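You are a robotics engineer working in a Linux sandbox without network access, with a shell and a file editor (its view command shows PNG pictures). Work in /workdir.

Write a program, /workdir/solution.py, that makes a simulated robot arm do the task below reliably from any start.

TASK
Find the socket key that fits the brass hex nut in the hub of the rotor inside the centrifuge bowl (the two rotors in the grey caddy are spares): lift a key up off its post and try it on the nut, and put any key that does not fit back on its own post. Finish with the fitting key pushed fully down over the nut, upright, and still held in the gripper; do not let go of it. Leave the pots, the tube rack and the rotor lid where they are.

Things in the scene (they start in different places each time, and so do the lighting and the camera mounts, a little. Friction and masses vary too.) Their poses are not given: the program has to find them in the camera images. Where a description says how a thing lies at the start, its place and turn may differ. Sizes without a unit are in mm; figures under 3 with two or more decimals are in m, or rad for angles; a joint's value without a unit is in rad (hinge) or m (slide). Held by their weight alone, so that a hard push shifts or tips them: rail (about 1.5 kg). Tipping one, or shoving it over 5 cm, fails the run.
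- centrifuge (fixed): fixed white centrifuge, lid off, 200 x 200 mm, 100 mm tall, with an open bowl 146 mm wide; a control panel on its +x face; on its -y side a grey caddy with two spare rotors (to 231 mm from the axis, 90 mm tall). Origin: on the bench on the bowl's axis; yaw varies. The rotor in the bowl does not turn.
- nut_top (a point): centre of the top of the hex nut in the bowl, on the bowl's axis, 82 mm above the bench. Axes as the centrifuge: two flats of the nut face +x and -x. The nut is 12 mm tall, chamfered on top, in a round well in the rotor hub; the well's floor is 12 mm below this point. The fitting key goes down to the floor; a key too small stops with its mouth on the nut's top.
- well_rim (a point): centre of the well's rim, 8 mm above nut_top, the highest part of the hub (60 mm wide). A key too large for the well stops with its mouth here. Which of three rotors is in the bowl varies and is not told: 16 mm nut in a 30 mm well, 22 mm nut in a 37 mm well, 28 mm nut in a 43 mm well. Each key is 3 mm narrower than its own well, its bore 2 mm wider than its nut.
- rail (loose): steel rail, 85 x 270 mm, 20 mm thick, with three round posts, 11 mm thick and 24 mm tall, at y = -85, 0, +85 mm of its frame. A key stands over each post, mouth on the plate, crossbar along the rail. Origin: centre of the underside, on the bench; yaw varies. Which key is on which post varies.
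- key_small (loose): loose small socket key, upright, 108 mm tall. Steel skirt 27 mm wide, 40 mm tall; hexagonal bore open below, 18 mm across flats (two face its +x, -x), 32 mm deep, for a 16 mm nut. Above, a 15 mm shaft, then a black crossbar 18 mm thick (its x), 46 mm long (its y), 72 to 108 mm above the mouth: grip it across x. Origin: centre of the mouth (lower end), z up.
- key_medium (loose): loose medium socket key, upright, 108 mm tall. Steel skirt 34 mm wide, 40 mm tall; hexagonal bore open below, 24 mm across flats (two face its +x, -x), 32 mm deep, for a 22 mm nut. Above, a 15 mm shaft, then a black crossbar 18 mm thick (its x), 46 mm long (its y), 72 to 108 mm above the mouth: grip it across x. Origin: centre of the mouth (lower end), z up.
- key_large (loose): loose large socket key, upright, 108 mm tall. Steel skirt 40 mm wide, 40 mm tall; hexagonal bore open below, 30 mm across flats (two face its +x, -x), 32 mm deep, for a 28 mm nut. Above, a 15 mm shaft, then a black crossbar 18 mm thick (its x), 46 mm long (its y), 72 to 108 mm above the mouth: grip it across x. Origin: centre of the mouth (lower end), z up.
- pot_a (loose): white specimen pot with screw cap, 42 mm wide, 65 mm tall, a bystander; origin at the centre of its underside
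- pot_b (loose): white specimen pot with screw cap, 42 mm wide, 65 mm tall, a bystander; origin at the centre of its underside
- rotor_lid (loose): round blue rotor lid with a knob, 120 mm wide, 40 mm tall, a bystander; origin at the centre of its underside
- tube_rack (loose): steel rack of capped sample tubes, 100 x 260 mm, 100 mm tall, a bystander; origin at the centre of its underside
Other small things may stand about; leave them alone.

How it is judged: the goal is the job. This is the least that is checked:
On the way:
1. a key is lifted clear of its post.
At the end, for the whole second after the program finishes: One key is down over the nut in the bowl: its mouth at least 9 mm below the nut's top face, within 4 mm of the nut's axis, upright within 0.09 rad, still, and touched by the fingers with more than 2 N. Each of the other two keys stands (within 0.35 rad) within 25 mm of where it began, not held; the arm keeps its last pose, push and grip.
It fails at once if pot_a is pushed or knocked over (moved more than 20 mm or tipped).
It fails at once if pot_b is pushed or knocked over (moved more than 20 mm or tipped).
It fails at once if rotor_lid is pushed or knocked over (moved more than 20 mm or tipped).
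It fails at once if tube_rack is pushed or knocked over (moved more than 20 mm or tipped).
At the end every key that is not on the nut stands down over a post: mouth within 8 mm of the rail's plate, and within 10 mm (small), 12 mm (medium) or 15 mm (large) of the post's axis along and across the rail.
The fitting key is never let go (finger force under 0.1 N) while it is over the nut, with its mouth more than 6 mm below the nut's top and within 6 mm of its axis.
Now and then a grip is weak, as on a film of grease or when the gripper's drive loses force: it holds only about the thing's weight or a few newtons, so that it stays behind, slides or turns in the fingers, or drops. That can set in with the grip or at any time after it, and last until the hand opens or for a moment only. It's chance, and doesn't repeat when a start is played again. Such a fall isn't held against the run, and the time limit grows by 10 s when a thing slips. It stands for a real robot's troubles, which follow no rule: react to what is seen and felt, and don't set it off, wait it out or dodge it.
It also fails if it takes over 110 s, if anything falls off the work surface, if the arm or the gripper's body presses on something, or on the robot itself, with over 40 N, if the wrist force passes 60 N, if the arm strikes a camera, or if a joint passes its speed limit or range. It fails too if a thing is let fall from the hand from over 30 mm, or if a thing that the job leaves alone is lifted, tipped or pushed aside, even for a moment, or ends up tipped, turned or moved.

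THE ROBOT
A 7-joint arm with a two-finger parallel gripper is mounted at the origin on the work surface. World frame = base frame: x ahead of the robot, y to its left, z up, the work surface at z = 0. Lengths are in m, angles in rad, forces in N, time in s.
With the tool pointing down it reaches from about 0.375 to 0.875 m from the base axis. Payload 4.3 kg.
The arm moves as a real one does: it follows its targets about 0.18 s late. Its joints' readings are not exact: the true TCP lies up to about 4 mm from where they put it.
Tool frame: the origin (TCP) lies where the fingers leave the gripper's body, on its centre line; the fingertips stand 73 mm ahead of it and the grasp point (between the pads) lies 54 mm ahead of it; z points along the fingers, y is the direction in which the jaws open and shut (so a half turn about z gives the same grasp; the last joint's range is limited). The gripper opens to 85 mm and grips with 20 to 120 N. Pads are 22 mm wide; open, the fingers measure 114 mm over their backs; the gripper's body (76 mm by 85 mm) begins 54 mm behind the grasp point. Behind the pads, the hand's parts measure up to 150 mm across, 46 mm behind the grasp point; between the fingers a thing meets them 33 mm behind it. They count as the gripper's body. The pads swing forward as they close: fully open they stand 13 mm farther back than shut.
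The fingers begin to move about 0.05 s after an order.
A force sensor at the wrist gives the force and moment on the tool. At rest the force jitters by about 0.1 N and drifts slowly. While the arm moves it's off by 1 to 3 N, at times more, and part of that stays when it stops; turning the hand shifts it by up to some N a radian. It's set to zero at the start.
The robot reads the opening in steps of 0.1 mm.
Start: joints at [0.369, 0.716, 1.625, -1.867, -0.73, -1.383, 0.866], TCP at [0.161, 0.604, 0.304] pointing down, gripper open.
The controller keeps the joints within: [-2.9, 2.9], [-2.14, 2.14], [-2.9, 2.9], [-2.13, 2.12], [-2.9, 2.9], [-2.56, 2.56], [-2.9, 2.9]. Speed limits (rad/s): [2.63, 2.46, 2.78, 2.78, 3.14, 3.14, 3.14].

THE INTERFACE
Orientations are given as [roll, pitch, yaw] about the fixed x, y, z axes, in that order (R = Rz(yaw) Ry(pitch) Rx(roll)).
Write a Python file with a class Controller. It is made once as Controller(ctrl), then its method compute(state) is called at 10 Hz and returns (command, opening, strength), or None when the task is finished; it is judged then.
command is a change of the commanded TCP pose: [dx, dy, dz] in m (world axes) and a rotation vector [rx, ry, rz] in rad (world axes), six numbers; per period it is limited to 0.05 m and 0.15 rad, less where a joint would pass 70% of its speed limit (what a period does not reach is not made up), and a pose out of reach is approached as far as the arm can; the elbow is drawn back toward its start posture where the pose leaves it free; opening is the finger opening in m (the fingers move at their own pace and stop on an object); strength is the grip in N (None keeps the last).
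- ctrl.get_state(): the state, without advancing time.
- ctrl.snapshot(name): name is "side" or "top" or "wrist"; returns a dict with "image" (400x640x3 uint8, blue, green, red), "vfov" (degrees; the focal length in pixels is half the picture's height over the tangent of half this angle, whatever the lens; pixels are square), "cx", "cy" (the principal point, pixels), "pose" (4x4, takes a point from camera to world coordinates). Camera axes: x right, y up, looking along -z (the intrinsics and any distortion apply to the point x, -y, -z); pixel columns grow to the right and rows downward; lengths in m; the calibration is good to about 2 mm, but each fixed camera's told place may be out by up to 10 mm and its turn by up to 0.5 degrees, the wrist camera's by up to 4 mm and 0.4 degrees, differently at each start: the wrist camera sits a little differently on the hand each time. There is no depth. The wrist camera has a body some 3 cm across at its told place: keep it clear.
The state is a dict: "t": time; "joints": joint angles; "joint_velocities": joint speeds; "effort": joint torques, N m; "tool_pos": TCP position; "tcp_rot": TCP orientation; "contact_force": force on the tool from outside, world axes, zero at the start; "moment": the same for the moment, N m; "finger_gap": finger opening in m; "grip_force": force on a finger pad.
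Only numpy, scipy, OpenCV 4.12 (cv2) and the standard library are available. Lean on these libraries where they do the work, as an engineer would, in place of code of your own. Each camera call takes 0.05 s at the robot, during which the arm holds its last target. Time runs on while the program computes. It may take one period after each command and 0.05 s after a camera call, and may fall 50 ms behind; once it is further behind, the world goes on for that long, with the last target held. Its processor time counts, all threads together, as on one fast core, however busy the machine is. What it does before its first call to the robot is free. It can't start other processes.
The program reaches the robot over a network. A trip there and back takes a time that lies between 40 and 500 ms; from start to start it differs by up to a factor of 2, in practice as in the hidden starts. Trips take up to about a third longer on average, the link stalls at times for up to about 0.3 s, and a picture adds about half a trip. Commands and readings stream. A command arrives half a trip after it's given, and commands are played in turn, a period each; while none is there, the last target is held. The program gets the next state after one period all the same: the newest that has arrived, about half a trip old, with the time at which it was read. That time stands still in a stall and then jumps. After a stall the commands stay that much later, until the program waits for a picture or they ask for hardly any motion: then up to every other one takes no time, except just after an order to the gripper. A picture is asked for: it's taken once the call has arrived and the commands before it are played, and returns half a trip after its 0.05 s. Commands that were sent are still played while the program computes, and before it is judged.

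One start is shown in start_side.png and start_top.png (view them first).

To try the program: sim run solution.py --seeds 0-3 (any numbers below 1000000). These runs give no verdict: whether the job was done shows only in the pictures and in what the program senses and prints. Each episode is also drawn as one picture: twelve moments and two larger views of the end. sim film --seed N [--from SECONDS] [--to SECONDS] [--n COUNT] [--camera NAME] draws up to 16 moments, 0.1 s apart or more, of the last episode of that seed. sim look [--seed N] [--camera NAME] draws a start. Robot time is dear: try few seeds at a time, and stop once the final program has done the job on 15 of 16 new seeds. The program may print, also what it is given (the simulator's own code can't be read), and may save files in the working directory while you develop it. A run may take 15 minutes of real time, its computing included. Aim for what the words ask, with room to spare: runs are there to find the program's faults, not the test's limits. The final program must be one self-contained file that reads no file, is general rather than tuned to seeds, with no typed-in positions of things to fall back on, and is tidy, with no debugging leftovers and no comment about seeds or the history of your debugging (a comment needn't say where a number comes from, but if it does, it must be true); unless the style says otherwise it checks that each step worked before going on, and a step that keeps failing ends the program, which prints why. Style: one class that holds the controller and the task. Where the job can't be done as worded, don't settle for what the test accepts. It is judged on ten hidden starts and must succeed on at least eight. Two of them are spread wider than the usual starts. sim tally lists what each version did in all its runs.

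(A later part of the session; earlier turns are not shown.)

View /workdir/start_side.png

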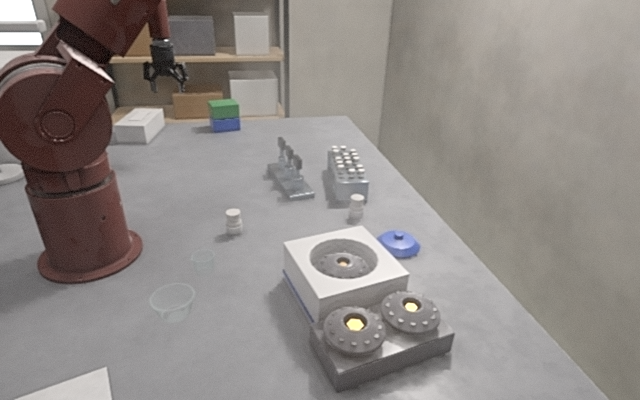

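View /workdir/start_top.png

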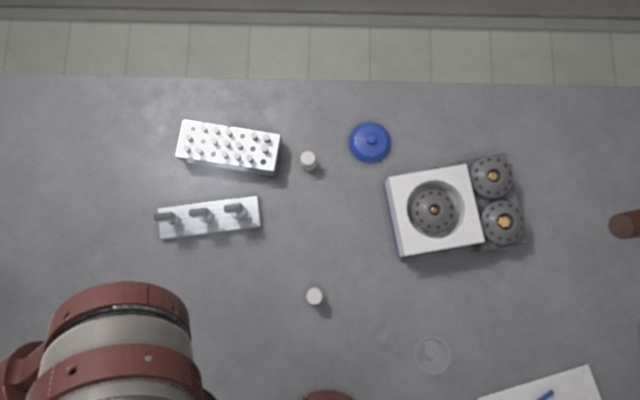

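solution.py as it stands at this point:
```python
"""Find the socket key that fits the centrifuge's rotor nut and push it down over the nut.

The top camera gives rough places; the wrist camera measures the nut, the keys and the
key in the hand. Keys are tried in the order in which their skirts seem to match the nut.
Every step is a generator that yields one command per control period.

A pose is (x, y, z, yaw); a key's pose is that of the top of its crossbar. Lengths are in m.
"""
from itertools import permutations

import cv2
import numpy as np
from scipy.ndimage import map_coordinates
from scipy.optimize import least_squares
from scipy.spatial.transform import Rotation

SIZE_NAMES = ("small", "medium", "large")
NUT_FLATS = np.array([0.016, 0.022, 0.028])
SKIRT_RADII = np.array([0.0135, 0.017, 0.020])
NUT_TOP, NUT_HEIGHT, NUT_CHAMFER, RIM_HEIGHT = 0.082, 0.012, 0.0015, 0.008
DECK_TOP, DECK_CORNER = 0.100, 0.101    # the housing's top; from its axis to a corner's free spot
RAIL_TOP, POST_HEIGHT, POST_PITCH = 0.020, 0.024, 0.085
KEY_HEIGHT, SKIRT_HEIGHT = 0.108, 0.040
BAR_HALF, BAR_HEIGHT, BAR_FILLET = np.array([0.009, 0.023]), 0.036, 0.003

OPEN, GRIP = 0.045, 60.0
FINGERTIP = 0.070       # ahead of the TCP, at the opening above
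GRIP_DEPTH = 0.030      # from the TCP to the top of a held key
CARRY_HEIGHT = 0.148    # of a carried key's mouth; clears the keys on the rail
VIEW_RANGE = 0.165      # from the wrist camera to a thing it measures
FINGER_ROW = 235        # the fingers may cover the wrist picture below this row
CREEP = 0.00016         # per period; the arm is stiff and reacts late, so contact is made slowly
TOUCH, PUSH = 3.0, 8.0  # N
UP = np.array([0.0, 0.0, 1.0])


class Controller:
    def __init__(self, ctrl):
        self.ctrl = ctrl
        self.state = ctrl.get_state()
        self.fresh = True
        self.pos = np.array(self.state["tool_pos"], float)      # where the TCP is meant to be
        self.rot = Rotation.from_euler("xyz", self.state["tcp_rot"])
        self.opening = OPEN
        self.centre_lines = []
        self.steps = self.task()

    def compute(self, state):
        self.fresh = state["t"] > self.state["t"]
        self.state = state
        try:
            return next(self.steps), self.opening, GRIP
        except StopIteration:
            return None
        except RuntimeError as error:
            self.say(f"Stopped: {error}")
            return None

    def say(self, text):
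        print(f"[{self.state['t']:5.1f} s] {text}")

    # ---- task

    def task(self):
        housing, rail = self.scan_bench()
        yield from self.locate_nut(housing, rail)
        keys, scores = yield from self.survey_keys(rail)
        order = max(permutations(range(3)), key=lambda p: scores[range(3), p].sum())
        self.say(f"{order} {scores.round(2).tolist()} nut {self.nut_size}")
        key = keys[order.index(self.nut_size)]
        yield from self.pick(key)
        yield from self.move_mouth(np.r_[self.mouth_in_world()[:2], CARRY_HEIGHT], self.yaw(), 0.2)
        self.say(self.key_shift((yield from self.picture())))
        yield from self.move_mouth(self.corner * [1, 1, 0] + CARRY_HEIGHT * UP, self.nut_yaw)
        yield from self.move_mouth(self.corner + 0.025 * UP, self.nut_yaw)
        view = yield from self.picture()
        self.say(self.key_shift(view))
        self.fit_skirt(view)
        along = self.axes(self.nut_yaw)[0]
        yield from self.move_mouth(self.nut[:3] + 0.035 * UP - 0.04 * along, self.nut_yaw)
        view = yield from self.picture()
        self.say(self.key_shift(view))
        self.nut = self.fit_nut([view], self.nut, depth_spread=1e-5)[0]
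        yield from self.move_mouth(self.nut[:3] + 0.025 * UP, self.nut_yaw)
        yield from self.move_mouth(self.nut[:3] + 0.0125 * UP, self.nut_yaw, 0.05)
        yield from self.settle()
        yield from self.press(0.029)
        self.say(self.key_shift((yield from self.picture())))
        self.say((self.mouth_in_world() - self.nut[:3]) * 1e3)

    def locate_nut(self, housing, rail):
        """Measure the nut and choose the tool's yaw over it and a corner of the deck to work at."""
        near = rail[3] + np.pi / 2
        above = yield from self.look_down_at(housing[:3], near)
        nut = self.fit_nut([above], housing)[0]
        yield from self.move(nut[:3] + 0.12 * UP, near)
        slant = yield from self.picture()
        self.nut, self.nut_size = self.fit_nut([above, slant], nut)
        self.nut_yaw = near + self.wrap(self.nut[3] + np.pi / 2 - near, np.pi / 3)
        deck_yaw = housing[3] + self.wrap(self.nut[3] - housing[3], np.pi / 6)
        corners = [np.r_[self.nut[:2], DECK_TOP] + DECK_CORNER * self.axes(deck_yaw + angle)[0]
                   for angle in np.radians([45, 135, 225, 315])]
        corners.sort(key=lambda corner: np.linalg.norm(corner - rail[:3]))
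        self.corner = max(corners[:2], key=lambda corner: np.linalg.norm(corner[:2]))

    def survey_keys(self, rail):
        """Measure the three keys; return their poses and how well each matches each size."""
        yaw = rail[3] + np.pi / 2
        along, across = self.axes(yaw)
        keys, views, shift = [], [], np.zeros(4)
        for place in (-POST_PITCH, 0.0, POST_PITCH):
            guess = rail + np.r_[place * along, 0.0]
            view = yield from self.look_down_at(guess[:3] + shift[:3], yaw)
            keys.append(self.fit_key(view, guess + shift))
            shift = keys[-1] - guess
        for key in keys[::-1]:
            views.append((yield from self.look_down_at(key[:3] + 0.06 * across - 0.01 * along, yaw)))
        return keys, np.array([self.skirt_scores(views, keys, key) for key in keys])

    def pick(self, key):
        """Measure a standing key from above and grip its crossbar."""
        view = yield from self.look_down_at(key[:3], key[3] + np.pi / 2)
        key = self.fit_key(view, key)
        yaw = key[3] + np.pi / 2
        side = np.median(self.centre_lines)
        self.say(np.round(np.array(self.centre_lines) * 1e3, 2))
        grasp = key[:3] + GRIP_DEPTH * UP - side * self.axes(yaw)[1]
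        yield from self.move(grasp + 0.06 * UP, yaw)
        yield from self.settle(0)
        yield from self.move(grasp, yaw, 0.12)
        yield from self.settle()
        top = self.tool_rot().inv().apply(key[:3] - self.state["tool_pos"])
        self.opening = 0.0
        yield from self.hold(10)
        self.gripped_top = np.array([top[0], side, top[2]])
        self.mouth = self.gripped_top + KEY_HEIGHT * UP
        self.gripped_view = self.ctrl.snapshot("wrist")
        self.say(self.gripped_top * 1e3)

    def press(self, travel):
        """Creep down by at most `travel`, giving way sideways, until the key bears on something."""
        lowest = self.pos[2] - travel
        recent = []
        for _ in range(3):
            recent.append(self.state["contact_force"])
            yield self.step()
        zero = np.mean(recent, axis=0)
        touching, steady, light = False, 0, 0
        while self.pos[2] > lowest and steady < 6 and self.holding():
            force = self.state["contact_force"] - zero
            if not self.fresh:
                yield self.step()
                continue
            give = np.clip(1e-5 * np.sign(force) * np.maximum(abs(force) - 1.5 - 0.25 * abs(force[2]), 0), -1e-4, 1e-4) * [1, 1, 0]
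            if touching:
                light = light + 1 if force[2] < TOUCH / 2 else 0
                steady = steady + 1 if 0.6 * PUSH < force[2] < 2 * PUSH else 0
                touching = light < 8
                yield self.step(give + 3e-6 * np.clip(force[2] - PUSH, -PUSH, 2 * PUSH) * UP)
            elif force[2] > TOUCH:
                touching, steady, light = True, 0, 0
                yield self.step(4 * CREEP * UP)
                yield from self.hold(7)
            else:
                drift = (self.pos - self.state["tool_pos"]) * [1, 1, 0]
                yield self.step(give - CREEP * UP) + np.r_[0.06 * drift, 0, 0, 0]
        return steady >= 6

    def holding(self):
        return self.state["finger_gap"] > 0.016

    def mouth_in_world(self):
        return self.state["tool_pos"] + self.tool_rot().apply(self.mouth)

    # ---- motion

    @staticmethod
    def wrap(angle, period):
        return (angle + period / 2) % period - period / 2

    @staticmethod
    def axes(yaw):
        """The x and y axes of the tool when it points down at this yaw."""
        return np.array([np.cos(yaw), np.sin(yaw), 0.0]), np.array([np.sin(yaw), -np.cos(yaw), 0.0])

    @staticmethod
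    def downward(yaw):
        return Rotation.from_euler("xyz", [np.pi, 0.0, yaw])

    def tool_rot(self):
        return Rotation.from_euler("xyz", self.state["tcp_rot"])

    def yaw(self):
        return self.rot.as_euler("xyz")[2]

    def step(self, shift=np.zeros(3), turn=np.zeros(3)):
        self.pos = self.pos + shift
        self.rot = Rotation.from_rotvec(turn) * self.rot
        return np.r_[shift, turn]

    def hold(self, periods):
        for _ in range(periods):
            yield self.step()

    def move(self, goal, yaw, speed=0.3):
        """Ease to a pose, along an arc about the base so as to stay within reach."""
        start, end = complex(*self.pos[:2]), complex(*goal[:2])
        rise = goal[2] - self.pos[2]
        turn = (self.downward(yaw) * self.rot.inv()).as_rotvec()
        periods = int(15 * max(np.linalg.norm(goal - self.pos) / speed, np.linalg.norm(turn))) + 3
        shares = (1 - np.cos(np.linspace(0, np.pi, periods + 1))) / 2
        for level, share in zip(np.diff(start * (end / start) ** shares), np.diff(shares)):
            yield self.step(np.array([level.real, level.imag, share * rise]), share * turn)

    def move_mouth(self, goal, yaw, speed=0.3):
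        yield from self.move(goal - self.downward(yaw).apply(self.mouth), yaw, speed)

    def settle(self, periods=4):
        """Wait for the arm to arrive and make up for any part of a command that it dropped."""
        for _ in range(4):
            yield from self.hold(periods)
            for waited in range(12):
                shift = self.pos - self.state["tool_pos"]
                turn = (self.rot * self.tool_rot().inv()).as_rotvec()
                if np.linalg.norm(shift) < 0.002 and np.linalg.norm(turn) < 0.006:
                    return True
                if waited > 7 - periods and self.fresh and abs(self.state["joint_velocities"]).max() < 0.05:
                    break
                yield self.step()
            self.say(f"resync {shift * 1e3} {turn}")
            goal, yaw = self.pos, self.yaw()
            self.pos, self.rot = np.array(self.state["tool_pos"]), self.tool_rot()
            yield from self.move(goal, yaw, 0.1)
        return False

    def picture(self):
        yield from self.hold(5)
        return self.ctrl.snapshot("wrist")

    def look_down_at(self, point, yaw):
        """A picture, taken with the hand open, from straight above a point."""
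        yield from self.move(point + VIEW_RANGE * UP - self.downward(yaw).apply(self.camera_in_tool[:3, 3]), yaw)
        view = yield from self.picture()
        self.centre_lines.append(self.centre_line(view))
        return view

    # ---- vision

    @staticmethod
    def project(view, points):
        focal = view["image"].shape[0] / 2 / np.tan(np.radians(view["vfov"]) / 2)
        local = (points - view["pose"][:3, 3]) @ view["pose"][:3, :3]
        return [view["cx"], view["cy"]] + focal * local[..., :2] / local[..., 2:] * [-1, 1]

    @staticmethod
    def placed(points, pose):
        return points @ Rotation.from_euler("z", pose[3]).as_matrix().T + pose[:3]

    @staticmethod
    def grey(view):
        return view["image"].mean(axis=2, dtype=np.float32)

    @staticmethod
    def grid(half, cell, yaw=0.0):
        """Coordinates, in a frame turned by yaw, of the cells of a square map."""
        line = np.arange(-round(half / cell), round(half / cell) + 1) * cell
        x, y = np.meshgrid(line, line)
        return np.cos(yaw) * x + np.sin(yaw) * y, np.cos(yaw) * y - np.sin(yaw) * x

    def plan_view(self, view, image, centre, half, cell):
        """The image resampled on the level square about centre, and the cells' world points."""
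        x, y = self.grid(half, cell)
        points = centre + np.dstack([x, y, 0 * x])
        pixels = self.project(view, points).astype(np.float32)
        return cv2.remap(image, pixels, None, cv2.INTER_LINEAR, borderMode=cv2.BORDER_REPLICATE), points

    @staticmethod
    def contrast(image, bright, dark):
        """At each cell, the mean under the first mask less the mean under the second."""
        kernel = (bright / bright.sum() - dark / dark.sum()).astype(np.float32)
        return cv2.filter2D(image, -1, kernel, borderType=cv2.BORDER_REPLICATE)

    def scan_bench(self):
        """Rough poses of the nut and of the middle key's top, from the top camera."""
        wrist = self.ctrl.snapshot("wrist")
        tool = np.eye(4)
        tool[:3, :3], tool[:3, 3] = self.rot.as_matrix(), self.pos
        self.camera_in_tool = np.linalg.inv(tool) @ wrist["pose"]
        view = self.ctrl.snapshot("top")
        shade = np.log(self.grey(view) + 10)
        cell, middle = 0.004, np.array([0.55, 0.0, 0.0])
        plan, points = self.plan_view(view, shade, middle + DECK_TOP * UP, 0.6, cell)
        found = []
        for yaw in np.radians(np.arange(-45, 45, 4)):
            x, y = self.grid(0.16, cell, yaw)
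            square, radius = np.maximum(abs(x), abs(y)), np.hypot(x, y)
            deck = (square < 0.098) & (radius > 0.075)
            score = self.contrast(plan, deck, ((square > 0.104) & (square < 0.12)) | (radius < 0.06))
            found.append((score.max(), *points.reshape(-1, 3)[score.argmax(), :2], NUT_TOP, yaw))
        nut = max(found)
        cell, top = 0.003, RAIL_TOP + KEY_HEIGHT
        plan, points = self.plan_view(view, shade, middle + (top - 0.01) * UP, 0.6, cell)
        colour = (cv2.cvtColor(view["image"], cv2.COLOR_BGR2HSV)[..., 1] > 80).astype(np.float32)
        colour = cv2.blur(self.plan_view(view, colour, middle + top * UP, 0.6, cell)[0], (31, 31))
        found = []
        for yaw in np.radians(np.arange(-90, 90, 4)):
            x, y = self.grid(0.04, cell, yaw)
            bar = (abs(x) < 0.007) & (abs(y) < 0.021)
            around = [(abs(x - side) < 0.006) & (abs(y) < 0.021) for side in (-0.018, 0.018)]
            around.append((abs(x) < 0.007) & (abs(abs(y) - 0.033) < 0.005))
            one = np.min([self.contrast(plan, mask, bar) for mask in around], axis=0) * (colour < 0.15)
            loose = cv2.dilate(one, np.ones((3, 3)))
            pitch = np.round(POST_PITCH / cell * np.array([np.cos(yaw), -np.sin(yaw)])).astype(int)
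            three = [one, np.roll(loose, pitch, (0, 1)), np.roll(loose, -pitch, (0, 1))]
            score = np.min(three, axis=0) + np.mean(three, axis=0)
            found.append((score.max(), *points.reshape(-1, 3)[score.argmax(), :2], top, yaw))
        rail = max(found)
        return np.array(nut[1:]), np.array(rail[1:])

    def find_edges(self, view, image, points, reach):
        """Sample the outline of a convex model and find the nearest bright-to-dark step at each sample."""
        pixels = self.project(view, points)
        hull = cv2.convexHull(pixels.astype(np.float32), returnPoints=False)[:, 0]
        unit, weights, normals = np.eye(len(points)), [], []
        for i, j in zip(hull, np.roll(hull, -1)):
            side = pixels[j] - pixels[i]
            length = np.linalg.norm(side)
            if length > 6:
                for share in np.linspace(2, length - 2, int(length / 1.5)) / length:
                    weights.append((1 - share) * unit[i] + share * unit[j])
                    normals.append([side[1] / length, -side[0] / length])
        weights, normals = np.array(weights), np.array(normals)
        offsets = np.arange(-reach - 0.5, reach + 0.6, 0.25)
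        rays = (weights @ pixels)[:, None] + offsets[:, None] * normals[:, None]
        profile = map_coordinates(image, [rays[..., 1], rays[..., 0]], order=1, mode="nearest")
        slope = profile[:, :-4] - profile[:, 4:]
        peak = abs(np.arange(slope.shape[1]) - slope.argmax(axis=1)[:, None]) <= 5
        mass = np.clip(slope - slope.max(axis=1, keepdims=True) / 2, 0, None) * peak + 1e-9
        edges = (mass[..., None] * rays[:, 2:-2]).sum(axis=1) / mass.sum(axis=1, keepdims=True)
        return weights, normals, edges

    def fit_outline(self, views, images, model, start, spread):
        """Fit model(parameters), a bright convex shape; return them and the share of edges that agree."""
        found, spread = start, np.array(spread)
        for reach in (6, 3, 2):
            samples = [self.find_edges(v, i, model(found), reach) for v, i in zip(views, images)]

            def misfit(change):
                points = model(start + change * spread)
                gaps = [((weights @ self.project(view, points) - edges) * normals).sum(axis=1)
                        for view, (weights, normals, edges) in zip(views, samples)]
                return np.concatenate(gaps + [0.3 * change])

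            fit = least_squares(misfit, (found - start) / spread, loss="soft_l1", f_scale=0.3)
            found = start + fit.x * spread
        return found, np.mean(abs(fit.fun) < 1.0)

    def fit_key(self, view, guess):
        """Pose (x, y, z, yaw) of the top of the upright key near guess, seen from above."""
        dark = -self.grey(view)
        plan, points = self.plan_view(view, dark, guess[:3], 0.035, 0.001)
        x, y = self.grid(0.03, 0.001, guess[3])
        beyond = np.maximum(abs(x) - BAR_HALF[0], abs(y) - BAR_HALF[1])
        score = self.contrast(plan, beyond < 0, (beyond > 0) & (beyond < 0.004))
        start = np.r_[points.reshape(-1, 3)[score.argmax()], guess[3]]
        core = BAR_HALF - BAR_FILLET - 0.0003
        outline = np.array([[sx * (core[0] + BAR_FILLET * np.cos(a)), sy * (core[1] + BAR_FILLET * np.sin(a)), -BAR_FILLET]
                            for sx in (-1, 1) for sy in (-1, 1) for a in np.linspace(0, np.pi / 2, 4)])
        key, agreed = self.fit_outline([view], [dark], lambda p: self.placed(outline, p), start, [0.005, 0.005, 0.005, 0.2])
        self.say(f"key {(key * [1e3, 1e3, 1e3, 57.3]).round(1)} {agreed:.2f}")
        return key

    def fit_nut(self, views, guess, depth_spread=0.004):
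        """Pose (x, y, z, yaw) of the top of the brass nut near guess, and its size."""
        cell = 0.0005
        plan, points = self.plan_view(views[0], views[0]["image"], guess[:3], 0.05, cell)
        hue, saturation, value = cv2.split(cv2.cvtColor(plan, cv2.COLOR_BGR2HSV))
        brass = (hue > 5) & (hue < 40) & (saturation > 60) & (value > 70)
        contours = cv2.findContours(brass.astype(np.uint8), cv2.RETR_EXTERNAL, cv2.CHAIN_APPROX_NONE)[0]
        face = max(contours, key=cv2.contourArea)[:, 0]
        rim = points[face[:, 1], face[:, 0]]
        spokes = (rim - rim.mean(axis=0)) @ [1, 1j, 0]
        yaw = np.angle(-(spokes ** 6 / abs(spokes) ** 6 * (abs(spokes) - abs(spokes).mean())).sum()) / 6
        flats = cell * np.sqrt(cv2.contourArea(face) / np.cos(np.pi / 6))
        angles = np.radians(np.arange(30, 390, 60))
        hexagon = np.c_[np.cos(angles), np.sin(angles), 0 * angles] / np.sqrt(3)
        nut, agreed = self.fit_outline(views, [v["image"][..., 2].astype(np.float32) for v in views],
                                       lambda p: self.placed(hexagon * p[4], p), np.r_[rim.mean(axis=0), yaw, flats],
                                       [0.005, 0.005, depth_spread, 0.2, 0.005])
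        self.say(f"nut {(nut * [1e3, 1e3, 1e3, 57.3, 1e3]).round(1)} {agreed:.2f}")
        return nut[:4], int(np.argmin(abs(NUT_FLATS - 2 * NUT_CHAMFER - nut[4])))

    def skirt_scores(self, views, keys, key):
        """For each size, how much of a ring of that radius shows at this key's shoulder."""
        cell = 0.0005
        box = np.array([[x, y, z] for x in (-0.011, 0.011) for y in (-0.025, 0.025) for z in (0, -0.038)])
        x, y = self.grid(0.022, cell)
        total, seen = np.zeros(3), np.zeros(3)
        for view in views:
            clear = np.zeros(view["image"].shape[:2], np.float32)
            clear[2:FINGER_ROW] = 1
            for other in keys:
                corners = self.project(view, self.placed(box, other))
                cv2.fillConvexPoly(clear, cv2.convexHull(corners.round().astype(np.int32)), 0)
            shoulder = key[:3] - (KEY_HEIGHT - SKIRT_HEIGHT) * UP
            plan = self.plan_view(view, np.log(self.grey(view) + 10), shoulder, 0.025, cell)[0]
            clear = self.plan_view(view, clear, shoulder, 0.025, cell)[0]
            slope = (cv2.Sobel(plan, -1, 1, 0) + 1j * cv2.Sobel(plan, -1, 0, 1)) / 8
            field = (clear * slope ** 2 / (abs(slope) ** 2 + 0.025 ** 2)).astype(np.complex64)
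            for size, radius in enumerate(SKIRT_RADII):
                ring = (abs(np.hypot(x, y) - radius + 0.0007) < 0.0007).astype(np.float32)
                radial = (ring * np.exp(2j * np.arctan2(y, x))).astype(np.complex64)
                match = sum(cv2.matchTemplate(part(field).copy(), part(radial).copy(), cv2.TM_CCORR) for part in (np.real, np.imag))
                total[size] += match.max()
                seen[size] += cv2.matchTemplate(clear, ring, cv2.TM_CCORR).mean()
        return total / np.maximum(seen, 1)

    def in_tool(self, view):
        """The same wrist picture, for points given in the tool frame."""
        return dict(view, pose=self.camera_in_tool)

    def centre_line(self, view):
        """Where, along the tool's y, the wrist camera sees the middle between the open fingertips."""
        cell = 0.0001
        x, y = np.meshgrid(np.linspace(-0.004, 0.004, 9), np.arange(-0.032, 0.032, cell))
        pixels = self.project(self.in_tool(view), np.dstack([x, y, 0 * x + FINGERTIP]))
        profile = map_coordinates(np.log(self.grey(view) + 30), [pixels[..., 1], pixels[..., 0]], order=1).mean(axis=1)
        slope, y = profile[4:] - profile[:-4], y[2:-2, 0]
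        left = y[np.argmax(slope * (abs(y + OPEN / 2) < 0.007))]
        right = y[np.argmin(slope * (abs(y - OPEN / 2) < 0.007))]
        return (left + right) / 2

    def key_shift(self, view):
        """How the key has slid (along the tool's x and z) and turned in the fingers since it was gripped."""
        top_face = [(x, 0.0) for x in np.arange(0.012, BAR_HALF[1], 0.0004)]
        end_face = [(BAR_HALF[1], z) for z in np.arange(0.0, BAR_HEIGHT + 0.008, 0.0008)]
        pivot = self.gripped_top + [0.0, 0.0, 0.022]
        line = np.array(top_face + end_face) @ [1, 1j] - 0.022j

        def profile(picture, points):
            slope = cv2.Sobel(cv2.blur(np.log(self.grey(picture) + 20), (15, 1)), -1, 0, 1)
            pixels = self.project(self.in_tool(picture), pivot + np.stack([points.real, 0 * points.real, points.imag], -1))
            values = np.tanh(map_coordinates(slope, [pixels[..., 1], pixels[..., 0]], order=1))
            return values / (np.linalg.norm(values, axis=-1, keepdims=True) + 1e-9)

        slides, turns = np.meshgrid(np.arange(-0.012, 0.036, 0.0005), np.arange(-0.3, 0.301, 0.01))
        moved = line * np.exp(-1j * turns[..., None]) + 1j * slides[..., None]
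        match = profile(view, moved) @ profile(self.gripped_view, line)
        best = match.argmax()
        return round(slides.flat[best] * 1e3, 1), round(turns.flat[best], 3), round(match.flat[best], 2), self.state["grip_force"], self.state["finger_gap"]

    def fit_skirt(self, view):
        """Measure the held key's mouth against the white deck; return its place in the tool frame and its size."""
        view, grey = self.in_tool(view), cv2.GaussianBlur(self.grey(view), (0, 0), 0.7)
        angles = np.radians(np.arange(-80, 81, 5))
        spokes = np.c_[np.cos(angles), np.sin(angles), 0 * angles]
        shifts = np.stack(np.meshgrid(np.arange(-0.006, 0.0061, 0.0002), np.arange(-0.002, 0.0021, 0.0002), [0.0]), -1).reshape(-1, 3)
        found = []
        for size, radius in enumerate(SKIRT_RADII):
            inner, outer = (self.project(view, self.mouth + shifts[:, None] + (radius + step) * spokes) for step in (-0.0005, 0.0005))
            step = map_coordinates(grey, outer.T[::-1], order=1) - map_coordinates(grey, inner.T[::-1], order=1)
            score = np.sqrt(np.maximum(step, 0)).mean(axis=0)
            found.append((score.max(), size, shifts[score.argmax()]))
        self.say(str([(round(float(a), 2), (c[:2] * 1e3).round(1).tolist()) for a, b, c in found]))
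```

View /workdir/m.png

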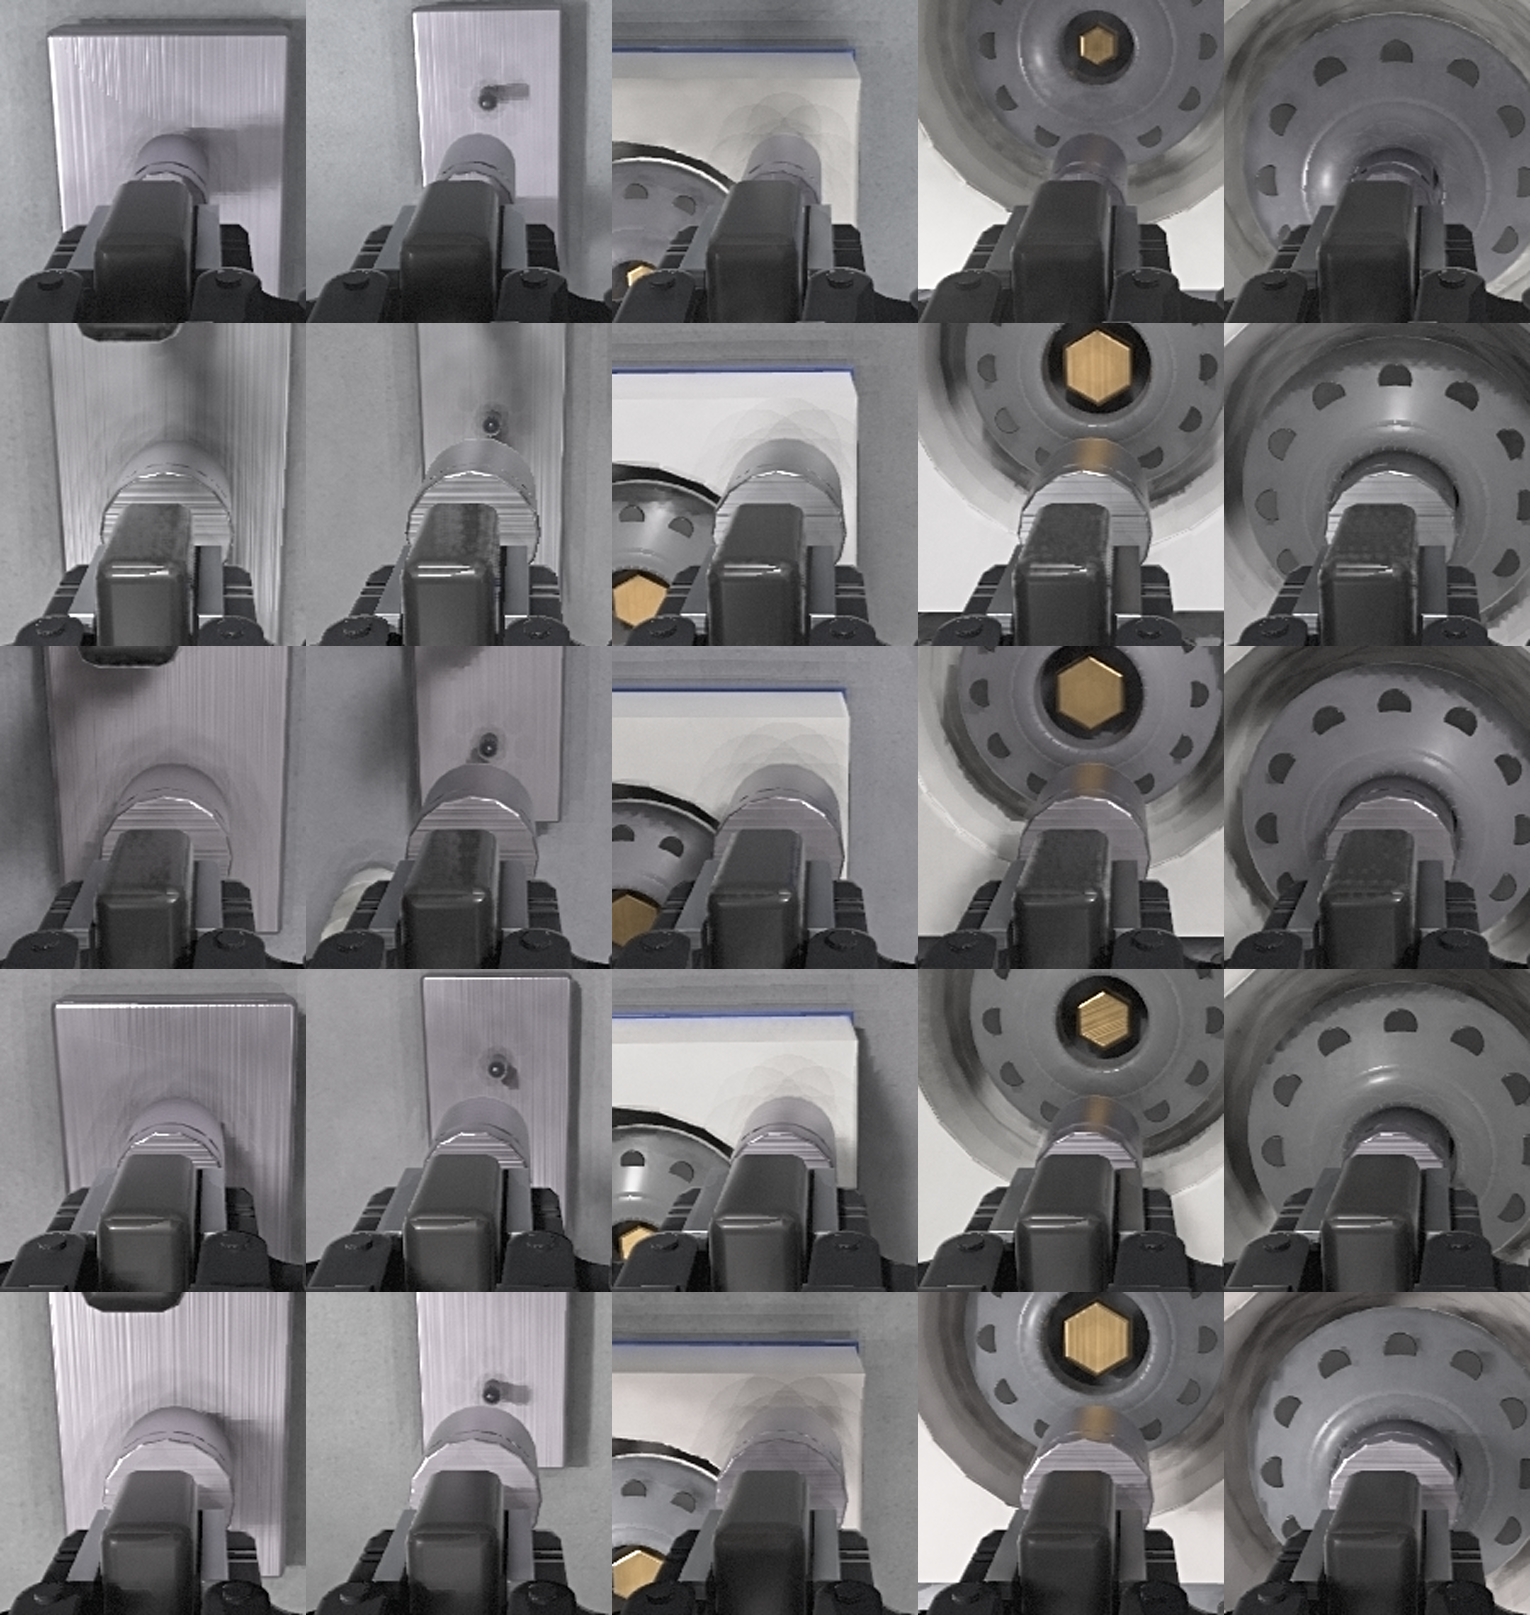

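```bash
cd /workdir; mkdir -p d2; mv d/r_* d2/; cat > exp1.txt <<'E'

_B0=Controller
class Controller(_B0):
    g=60.
    def compute(s,st):
        r=_B0.compute(s,st)
        return r and (r[0],r[1],s.g)
    def touch(s,v,thr):
        yield from s.hold(6); z=s.state['contact_force'].copy(); F=[]
        for i in range(150):
            f=(s.state['contact_force']-z)[2]
            if f>1.5: F.append(round(float(f)))
            if f>thr or len(F)>14: break
            yield s.step(-v*UP)
        F.append('|')
        for i in range(9):
            yield s.step(); F.append(round(float((s.state['contact_force']-z)[2])))
        print('touch',s.g,v,F,round(s.state['grip_force'],1),(s.mouth_in_world()*1e3).round(1))
        yield from s.move(s.pos+.005*UP,s.yaw())
    def task(s):
        housing, rail = s.scan_bench()
        yaw = rail[3] + np.pi / 2
        v=yield from s.look_down_at(rail[:3],yaw); key=s.fit_key(v,rail)
        yield from s.pick(key)
        base=s.pos.copy(); yaw=s.yaw(); ax=s.axes(yaw)[0]
        for dz,pitch in ((-.005,0),(.008,0),(.025,0),(0,.1),(.012,-.1),(0,0)):
            s.opening=OPEN; yield from s.hold(5)
            R=s.downward(yaw)*Rotation.from_euler('y',pitch)
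            piv=base-.052*UP; goal=piv+dz*UP-R.apply([0,0,.052]); sh=goal-s.pos; tu=(R*s.rot.inv()).as_rotvec()
            for i in range(8): yield s.step(sh/8,tu/8)
            yield from s.hold(4); s.opening=0; yield from s.hold(4)
            print(dz,pitch,s.key_shift((yield from s.picture())))
        yield from s.move(s.pos+.004*UP,yaw)
        s.g=20.
        for v,thr in ((.00016,2.5),(.0003,2.5),(.0001,38),(.0005,2.5)):
            yield from s.touch(v,thr)
            print(s.key_shift((yield from s.picture())))
E
./go 4-5 exp1.txt
```

```text
seed 4: stopped at 49.31 s: the force at the wrist passed 60 N (49.31 s, 1.4 s of it while the program computed)
  peaks (forces smoothed over 0.04 s; joint_speed as a share of its limit): {'wrist_N': 61.04, 'joint_speed': 0.29}
  printed:
    /workdir/d/r_1799222615378277400.pk
    [  4.7 s] key [493.4 319.1 123.8  15.2] 1.00
    [  5.9 s] key [493.4 319.  123.6  15.3] 1.00
    [  5.9 s] [-0.65 -0.45]
    [  9.8 s] [-0.24103399 -0.55       31.44864362]
    -0.005 0 (np.float64(-6.0), np.float64(0.0), np.float32(0.94), 59.50753927230835, 0.017424000000000002)
    0.008 0 (np.float64(7.5), np.float64(0.0), np.float32(0.94), 58.46147954463959, 0.017424000000000002)
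    0.025 0 (np.float64(24.5), np.float64(0.0), np.float32(0.85), 59.95192766189575, 0.016704)
    0 0.1 (np.float64(1.5), np.float64(-0.08), np.float32(0.77), 59.740397930145264, 0.017424000000000002)
    0.012 -0.1 (np.float64(15.5), np.float64(0.11), np.float32(0.88), 16.87920570373535, 0.017856)
    0 0 (np.float64(0.5), np.float64(0.01), np.float32(0.95), 9.0628020465374, 0.017856)
    touch 20.0 0.00016 [4, '|', 8, 14, 19, 23, 23, 23, 24, 23, 24] 27.8 [494.5 319.6  14.9]
    (np.float64(0.0), np.float64(-0.01), np.float32(0.97), 24.311513900756836, 0.017712000000000002)
    touch 20.0 0.0003 [14, '|', 21, 25, 25, 43, 46, 46, 46, 46, 46] 31.3 [494.7 319.5  14.7]
    (np.float64(0.0), np.float64(-0.01), np.float32(0.97), 24.240574836730957, 0.017712000000000002)
    touch 20.0 0.0001 [4, 7, 10, 14, 17, 20, 23, 26, 30, 33, 37, 40, '|', 43, 47, 51, 54, 54, 55, 55, 55, 55] 32.9 [494.3 319.3  14.7]
    (np.float64(0.0), np.float64(-0.01), np.float32(0.97), 24.552844762802124, 0.017712000000000002)
seed 5: stopped at 39.83 s: the force at the wrist passed 60 N (39.83 s, 1.01 s of it while the program computed)
  peaks (forces smoothed over 0.04 s; joint_speed as a share of its limit): {'wrist_N': 60.12, 'joint_speed': 0.34}
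  printed:
    /workdir/d/r_1799222615378428090.pk
    [  5.2 s] key [542.3 239.4 123.9 -14.4] 0.97
    [  6.6 s] key [542.3 239.3 123.7 -14.2] 1.00
    [  6.6 s] [0.1  1.55]
    [ 10.7 s] [-0.21666578  0.825      31.09091007]
    -0.005 0 (np.float64(-5.0), np.float64(0.01), np.float32(0.85), 8.508115410804749, 0.017856)
    0.008 0 (np.float64(7.5), np.float64(-0.01), np.float32(0.89), 58.39874625205994, 0.017424000000000002)
    0.025 0 (np.float64(26.0), np.float64(0.0), np.float32(0.78), 59.414525628089905, 0.016704)
    0 0.1 (np.float64(1.5), np.float64(-0.09), np.float32(0.78), 59.495251178741455, 0.017424000000000002)
    0.012 -0.1 (np.float64(13.5), np.float64(0.1), np.float32(0.84), 58.44402194023132, 0.01728)
    0 0 (np.float64(-0.5), np.float64(0.0), np.float32(0.92), 58.919055461883545, 0.01728)
    touch 20.0 0.00016 [6, '|', 14, 13, 12, 26, 27, 27, 27, 27, 27] 62.7 [543.3 239.8  14.9]
    (np.float64(-0.5), np.float64(0.0), np.float32(0.92), 59.148704409599304, 0.01728)
seed 4 drawn, picture: /workdir/pics/film_16_4.png
seed 5 drawn, picture: /workdir/pics/film_16_5.png
2 run
```

```bash
cd /workdir; mkdir -p d3; mv d/r_* d3/; python3 - <<'E'
s=open('solution.py').read()
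s=s[:s.index("    def skirt_scores")]+'''    def ring_match(self, view, clear, centre, radius, slack):
        """How much of a level ring shows where `clear` is set, for each centre within slack of the given one.

        Returns the evidence, the ring's visible area and the centres.
        """
        cell, half = 0.0004, 0.022
        plan, points = self.plan_view(view, np.log(self.grey(view) + 10), centre, half + slack, cell)
        clear = self.plan_view(view, clear, centre, half + slack, cell)[0]
        slope = (cv2.Sobel(plan, -1, 1, 0) + 1j * cv2.Sobel(plan, -1, 0, 1)) / 8
        field = (clear * slope ** 2 / (abs(slope) ** 2 + 0.02 ** 2)).astype(np.complex64)
        x, y = self.grid(half, cell)
        ring = np.exp(-((np.hypot(x, y) - radius + RB) / 0.0006) ** 2).astype(np.float32)
        radial = (ring * np.exp(2j * np.arctan2(y, x))).astype(np.complex64)
        match = sum(cv2.matchTemplate(part(field).copy(), part(radial).copy(), cv2.TM_CCORR) for part in (np.real, np.imag))
        edge = len(x) // 2
        return match, cv2.matchTemplate(clear, ring, cv2.TM_CCORR).mean(), points[edge:-edge, edge:-edge]

    def skirt_scores(self, views, keys, key):
        """For each size, how much of a ring of that radius shows at this key's shoulder."""
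        box = np.array([[x, y, z] for x in (-0.011, 0.011) for y in (-0.025, 0.025) for z in (0, -0.038)])
        shoulder = key[:3] - (KEY_HEIGHT - SKIRT_HEIGHT) * UP
        total, seen = np.zeros(3), np.zeros(3)
        for view in views:
            clear = np.zeros(view["image"].shape[:2], np.float32)
            clear[2:FINGER_ROW] = 1
            for other in keys:
                corners = self.project(view, self.placed(box, other))
                cv2.fillConvexPoly(clear, cv2.convexHull(corners.round().astype(np.int32)), 0)
            for size, radius in enumerate(SKIRT_RADII):
                match, area, _ = self.ring_match(view, clear, shoulder, radius, SL)
                total[size] += match.max()
                seen[size] += area
        return total / np.maximum(seen, 1)

'''+s[s.index("    def in_tool"):s.index("    def key_shift")]+'''    def key_shift(self, view, before):
        """How far the held key has slid out of the fingers and turned in them since an earlier picture."""
        end, radius, shoulder = BAR_HALF[1], SKIRT_RADII[self.held_size], KEY_HEIGHT - SKIRT_HEIGHT
        corners = [end - 0.010, end, end + (BAR_HEIGHT + 0.004) * 1j]
        skirt = [radius - 0.002 + shoulder * 1j, radius + shoulder * 1j, radius + (shoulder + 0.016) * 1j]
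        line = np.concatenate([np.linspace(*corners[:2], 20), np.linspace(*corners[1:], 50),
                               np.linspace(*skirt[:2], 6), np.linspace(*skirt[1:], 14)]) - 0.022j
        pivot = self.mouth - (KEY_HEIGHT - 0.022) * UP

        def profile(picture, points):
            slope = cv2.Sobel(cv2.blur(np.log(self.grey(picture) + 20), (11, 1)), -1, 0, 1)
            pixels = self.project(self.in_tool(picture), pivot + np.stack([points.real, 0 * points.real, points.imag], -1))
            values = np.tanh(map_coordinates(slope, [pixels[..., 1], pixels[..., 0]], order=1))
            return values / (np.linalg.norm(values, axis=-1, keepdims=True) + 1e-9)

        slides, turns = np.meshgrid(np.arange(-0.012, 0.040, 0.0005), np.arange(-0.3, 0.301, 0.005))
        moved = line * np.exp(-1j * turns[..., None]) + 1j * slides[..., None]
        match = profile(view, moved) @ profile(before, line)
        self.M = match
        best = np.argmax(match - 0.5 * abs(turns))
        return slides.flat[best], turns.flat[best], match.flat[best]

    def fit_skirt(self, views):
        """The held key's size, and the place of its mouth in the tool frame, from pictures with different backgrounds."""
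        clear = np.zeros(views[0]["image"].shape[:2], np.float32)
        front = self.project(self.in_tool(views[0]), self.mouth - SKIRT_HEIGHT * UP + [0.002, 0, 0])
        clear[:int(front[1])] = 1
        box = [[x, y, z - KEY_HEIGHT] for x in (-0.025, 0.0245) for y in (-0.011, 0.011) for z in (0, 0.037)]
        corners = self.project(self.in_tool(views[0]), self.mouth + box)
        cv2.fillConvexPoly(clear, cv2.convexHull(corners.round().astype(np.int32)), 0)
        front = self.project(self.in_tool(views[0]), self.mouth + [0.003, 0, 0])
        near = clear * (np.arange(len(clear)) < front[1])[:, None].astype(np.float32)
        found = []
        for size, radius in enumerate(SKIRT_RADII):
            rings = [self.ring_match(self.in_tool(view), mask, self.mouth - height * UP, radius, 0.004)
                     for view in views for mask, height in ((clear, SKIRT_HEIGHT), (near, 0.0))]
            score = sum(match for match, _, _ in rings) / sum(area for _, area, _ in rings)
            found.append((score.max(), size, rings[1][2].reshape(-1, 3)[score.argmax()]))
        return found
RB=.0007; SL=.002
'''
open('solution.py','w').write(s)
E
cat > off.py <<'E'
import pickle,glob,cv2,numpy as np,solution as S,itertools
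np.set_printoptions(precision=2,suppress=True,linewidth=160)
class Fake:
    def __init__(s,V,L): s.V=V; s.L=L
    def get_state(s): return s.L[0][0]
    def snapshot(s,n): return [v for v in s.V if v['name']==n][0]
def load(f):
    V,L=pickle.load(open(f,'rb')); c=S.Controller(Fake(V,L)); c.say=lambda t:0; h,r=c.scan_bench(); return c,V,L,h,r
def mouth(c,V,i,key):
    key=c.fit_key(V[i],key); st=V[i+1]['st']; top=S.Rotation.from_euler('xyz',st['tcp_rot']).inv().apply(key[:3]-st['tool_pos'])
    top[1]=np.median([c.centre_line(v) for v in V[2:i+1]]); c.mouth=top+[0,0,.108]
def below(c,v): return np.r_[v['pose'][:2,3],.128,S.Rotation.from_euler('xyz',v['st']['tcp_rot']).as_euler('xyz')[2]-np.pi/2]
if __name__=='__main__':
  for f in sorted(glob.glob('d2/r_*')):
    c,V,L,h,r=load(f); keys=[c.fit_key(v,below(c,v)) for v in V[4:7]]; print(f)
    for S.RB,S.SL in ((.0003,.0012),(.0007,.0012),(.0003,.002),(.0007,.002),(0,.002)):
        sc=np.array([c.skirt_scores(V[7:10],keys,k) for k in keys]); P=sorted([(sc[range(3),p].sum(),p) for p in itertools.permutations(range(3))])
        print(S.RB,S.SL,sc.ravel(),P[-1][1],round(P[-1][0]-P[-2][0],2))
    mouth(c,V,10,below(c,V[10]))
    for S.RB in (0,.0003,.0007):
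        F=c.fit_skirt(V[11:15]); print([(round(float(a),2),((p-c.mouth)*1e3)[:2]) for a,b,p in F])
    c.held_size=max(F,key=lambda a:a[0])[1]
    for i in range(12,16): print('  ',np.array(c.key_shift(V[i],V[11]))*[1e3,1,1],c.M[60,24].round(2),np.array(c.key_shift(V[i],V[i-1]))*[1e3,1,1],c.M[60,24].round(2))
  for f,sz in zip(sorted(glob.glob('d3/r_*')),(2,0)):
    c,V,L,h,r=load(f); mouth(c,V,3,below(c,V[3])); c.held_size=sz
    for v in V[5:]: print('  ',np.array(c.key_shift(v,V[4]))*[1e3,1,1],c.M[60,24].round(2))
E
python3 off.py
```

```text
d2/r_1799222389130773455.pk
0.0003 0.0012 [0.44 0.47 0.17 0.16 0.39 0.62 0.49 0.24 0.11] (1, 2, 0) 0.28
0.0007 0.0012 [0.42 0.52 0.18 0.2  0.29 0.64 0.53 0.26 0.12] (1, 2, 0) 0.37
0.0003 0.002 [0.57 0.49 0.19 0.2  0.52 0.62 0.49 0.24 0.15] (1, 2, 0) 0.18
0.0007 0.002 [0.48 0.52 0.21 0.22 0.46 0.64 0.53 0.27 0.15] (1, 2, 0) 0.32
0 0.002 [0.62 0.46 0.18 0.18 0.56 0.6  0.48 0.23 0.15] (1, 2, 0) 0.1
[(0.56, array([-0.8, -1.2])), (0.22, array([-4. , -3.2])), (0.08, array([4., 4.]))]
[(0.58, array([-0.4, -0.8])), (0.25, array([-4. , -2.4])), (0.1, array([-4.,  4.]))]
[(0.6, array([ 0. , -0.8])), (0.27, array([-4., -2.])), (0.13, array([-4.,  4.]))]
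   [0.5  0.   0.95] 0.94 [0.5  0.   0.95] 0.94
   [0.   0.   0.83] 0.83 [-0.5   0.    0.74] 0.71
   [0.5  0.02 0.71] 0.46 [-6.5  -0.01  0.53] 0.23
   [0.5  0.09 0.74] 0.31 [0.   0.   0.93] 0.93
d2/r_1799222389130916895.pk
0.0003 0.0012 [ 0.4   0.39  0.3  -0.08  0.31  0.32  0.35  0.43  0.27] (0, 2, 1) 0.1
0.0007 0.0012 [ 0.36  0.39  0.32 -0.09  0.3   0.33  0.38  0.46  0.29] (0, 2, 1) 0.06
0.0003 0.002 [0.47 0.45 0.32 0.01 0.34 0.4  0.38 0.46 0.29] (0, 2, 1) 0.11
0.0007 0.002 [ 0.47  0.43  0.32 -0.04  0.35  0.37  0.39  0.46  0.31] (0, 2, 1) 0.11
0 0.002 [0.48 0.46 0.32 0.05 0.38 0.42 0.35 0.46 0.28] (0, 2, 1) 0.13
[(0.39, array([4., 4.])), (0.47, array([2.8, 0. ])), (0.5, array([-0.4, -0.8]))]
[(0.35, array([4., 4.])), (0.47, array([3.2, 0. ])), (0.51, array([ 0. , -0.8]))]
[(0.31, array([4., 4.])), (0.46, array([3.6, 0. ])), (0.51, array([ 0.4, -0.8]))]
   [0.   0.   0.91] 0.91 [0.   0.   0.91] 0.91
   [0.5  0.01 0.78] 0.74 [0.   0.   0.85] 0.85
   [0.5  0.   0.66] 0.56 [0.   0.   0.93] 0.93
   [0.5  0.   0.57] 0.57 [0.   0.   0.89] 0.89
d2/r_1799222389131013225.pk
0.0003 0.0012 [-0.01  0.49  0.54  0.49  0.46  0.31  0.45  0.48  0.37] (2, 0, 1) 0.06
0.0007 0.0012 [0.02 0.41 0.58 0.45 0.52 0.31 0.5  0.48 0.39] (2, 1, 0) 0.1
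0.0003 0.002 [0.06 0.52 0.58 0.54 0.53 0.32 0.53 0.49 0.38] (2, 1, 0) 0.03
0.0007 0.002 [0.07 0.5  0.61 0.51 0.56 0.33 0.55 0.5  0.39] (2, 1, 0) 0.1
0 0.002 [0.06 0.53 0.55 0.57 0.52 0.31 0.51 0.48 0.37] (2, 0, 1) 0.03
[(0.59, array([4., 4.])), (0.58, array([2. , 0.8])), (0.6, array([-0.8, -0.8]))]
[(0.55, array([4., 4.])), (0.58, array([2.4, 1.2])), (0.61, array([-0.4, -0.8]))]
[(0.44, array([4., 4.])), (0.59, array([2.4, 1.6])), (0.61, array([ 0. , -0.8]))]
   [0.   0.   0.93] 0.93 [0.   0.   0.93] 0.93
   [0.   0.   0.83] 0.83 [0.   0.   0.76] 0.76
   [0.   0.   0.79] 0.79 [0.   0.   0.87] 0.87
   [ 0.   -0.    0.71] 0.65 [ 0.   -0.    0.84] 0.8
d2/r_1799222458421508255.pk
0.0003 0.0012 [-0.09  0.47  0.5   0.47  0.16  0.11  0.48  0.54  0.3 ] (2, 0, 1) 0.28
0.0007 0.0012 [-0.1   0.38  0.51  0.53  0.18  0.11  0.34  0.59  0.31] (2, 0, 1) 0.41
0.0003 0.002 [0.01 0.54 0.53 0.51 0.19 0.13 0.6  0.58 0.32] (2, 0, 1) 0.25
0.0007 0.002 [-0.03  0.52  0.55  0.53  0.19  0.14  0.59  0.6   0.36] (2, 0, 1) 0.28
0 0.002 [0.05 0.57 0.51 0.49 0.19 0.13 0.64 0.55 0.3 ] (2, 0, 1) 0.19
[(0.48, array([4. , 0.8])), (0.48, array([-1.6, -1.6])), (0.27, array([-4. , -3.6]))]
[(0.49, array([4. , 1.2])), (0.5, array([-1.2, -1.6])), (0.28, array([-4. , -3.2]))]
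[(0.47, array([4. , 1.6])), (0.51, array([-0.4, -1.6])), (0.29, array([-4. , -2.4]))]
   [0.   0.   0.93] 0.93 [0.   0.   0.93] 0.93
   [0.   0.   0.86] 0.86 [0.   0.   0.91] 0.91
   [0.5  0.01 0.67] 0.66 [0.   0.   0.88] 0.88
   [0.   0.   0.69] 0.69 [0.   0.   0.92] 0.92
d2/r_1799222463440132956.pk
0.0003 0.0012 [0.12 0.47 0.61 0.57 0.17 0.08 0.37 0.53 0.22] (2, 0, 1) 0.44
0.0007 0.0012 [0.14 0.36 0.65 0.61 0.17 0.08 0.31 0.55 0.24] (2, 0, 1) 0.6
0.0003 0.002 [0.15 0.58 0.63 0.59 0.17 0.11 0.59 0.53 0.26] (2, 0, 1) 0.32
0.0007 0.002 [0.19 0.53 0.66 0.61 0.19 0.12 0.47 0.55 0.31] (2, 0, 1) 0.36
0 0.002 [0.13 0.61 0.61 0.58 0.17 0.11 0.67 0.51 0.22] (2, 0, 1) 0.25
[(0.39, array([4., 4.])), (0.54, array([3.2, 0.8])), (0.56, array([ 0. , -0.8]))]
[(0.31, array([4., 4.])), (0.53, array([3.2, 1.2])), (0.58, array([ 0.4, -0.8]))]
[(0.26, array([-2. , -3.6])), (0.52, array([3.6, 1.6])), (0.58, array([ 0.8, -0.4]))]
   [0.5  0.01 0.95] 0.93 [0.5  0.01 0.95] 0.93
   [0.   0.   0.72] 0.72 [0.   0.   0.68] 0.68
   [0.5  0.01 0.75] 0.64 [0.   0.01 0.66] 0.59
   [0.5  0.01 0.65] 0.53 [ 0.   -0.    0.86] 0.85
   [-5.5   0.    0.94] -0.14
   [7.5  0.   0.96] 0.21
   [25.    0.    0.89] 0.24
   [ 1.   -0.09  0.81] 0.29
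   [15.5   0.11  0.91] 0.13
   [0.5  0.01 0.97] 0.76
   [ 0.5  -0.    0.96] 0.93
   [ 0.5  -0.    0.95] 0.93
   [ 0.5  -0.    0.95] 0.94
   [-5.    0.01  0.89] 0.02
   [8.   0.   0.86] 0.01
   [26.    0.    0.72] 0.01
   [ 1.5  -0.09  0.71] -0.08
   [14.    0.11  0.85] -0.1
   [0.   0.   0.93] 0.93
   [0.   0.   0.93] 0.93
```

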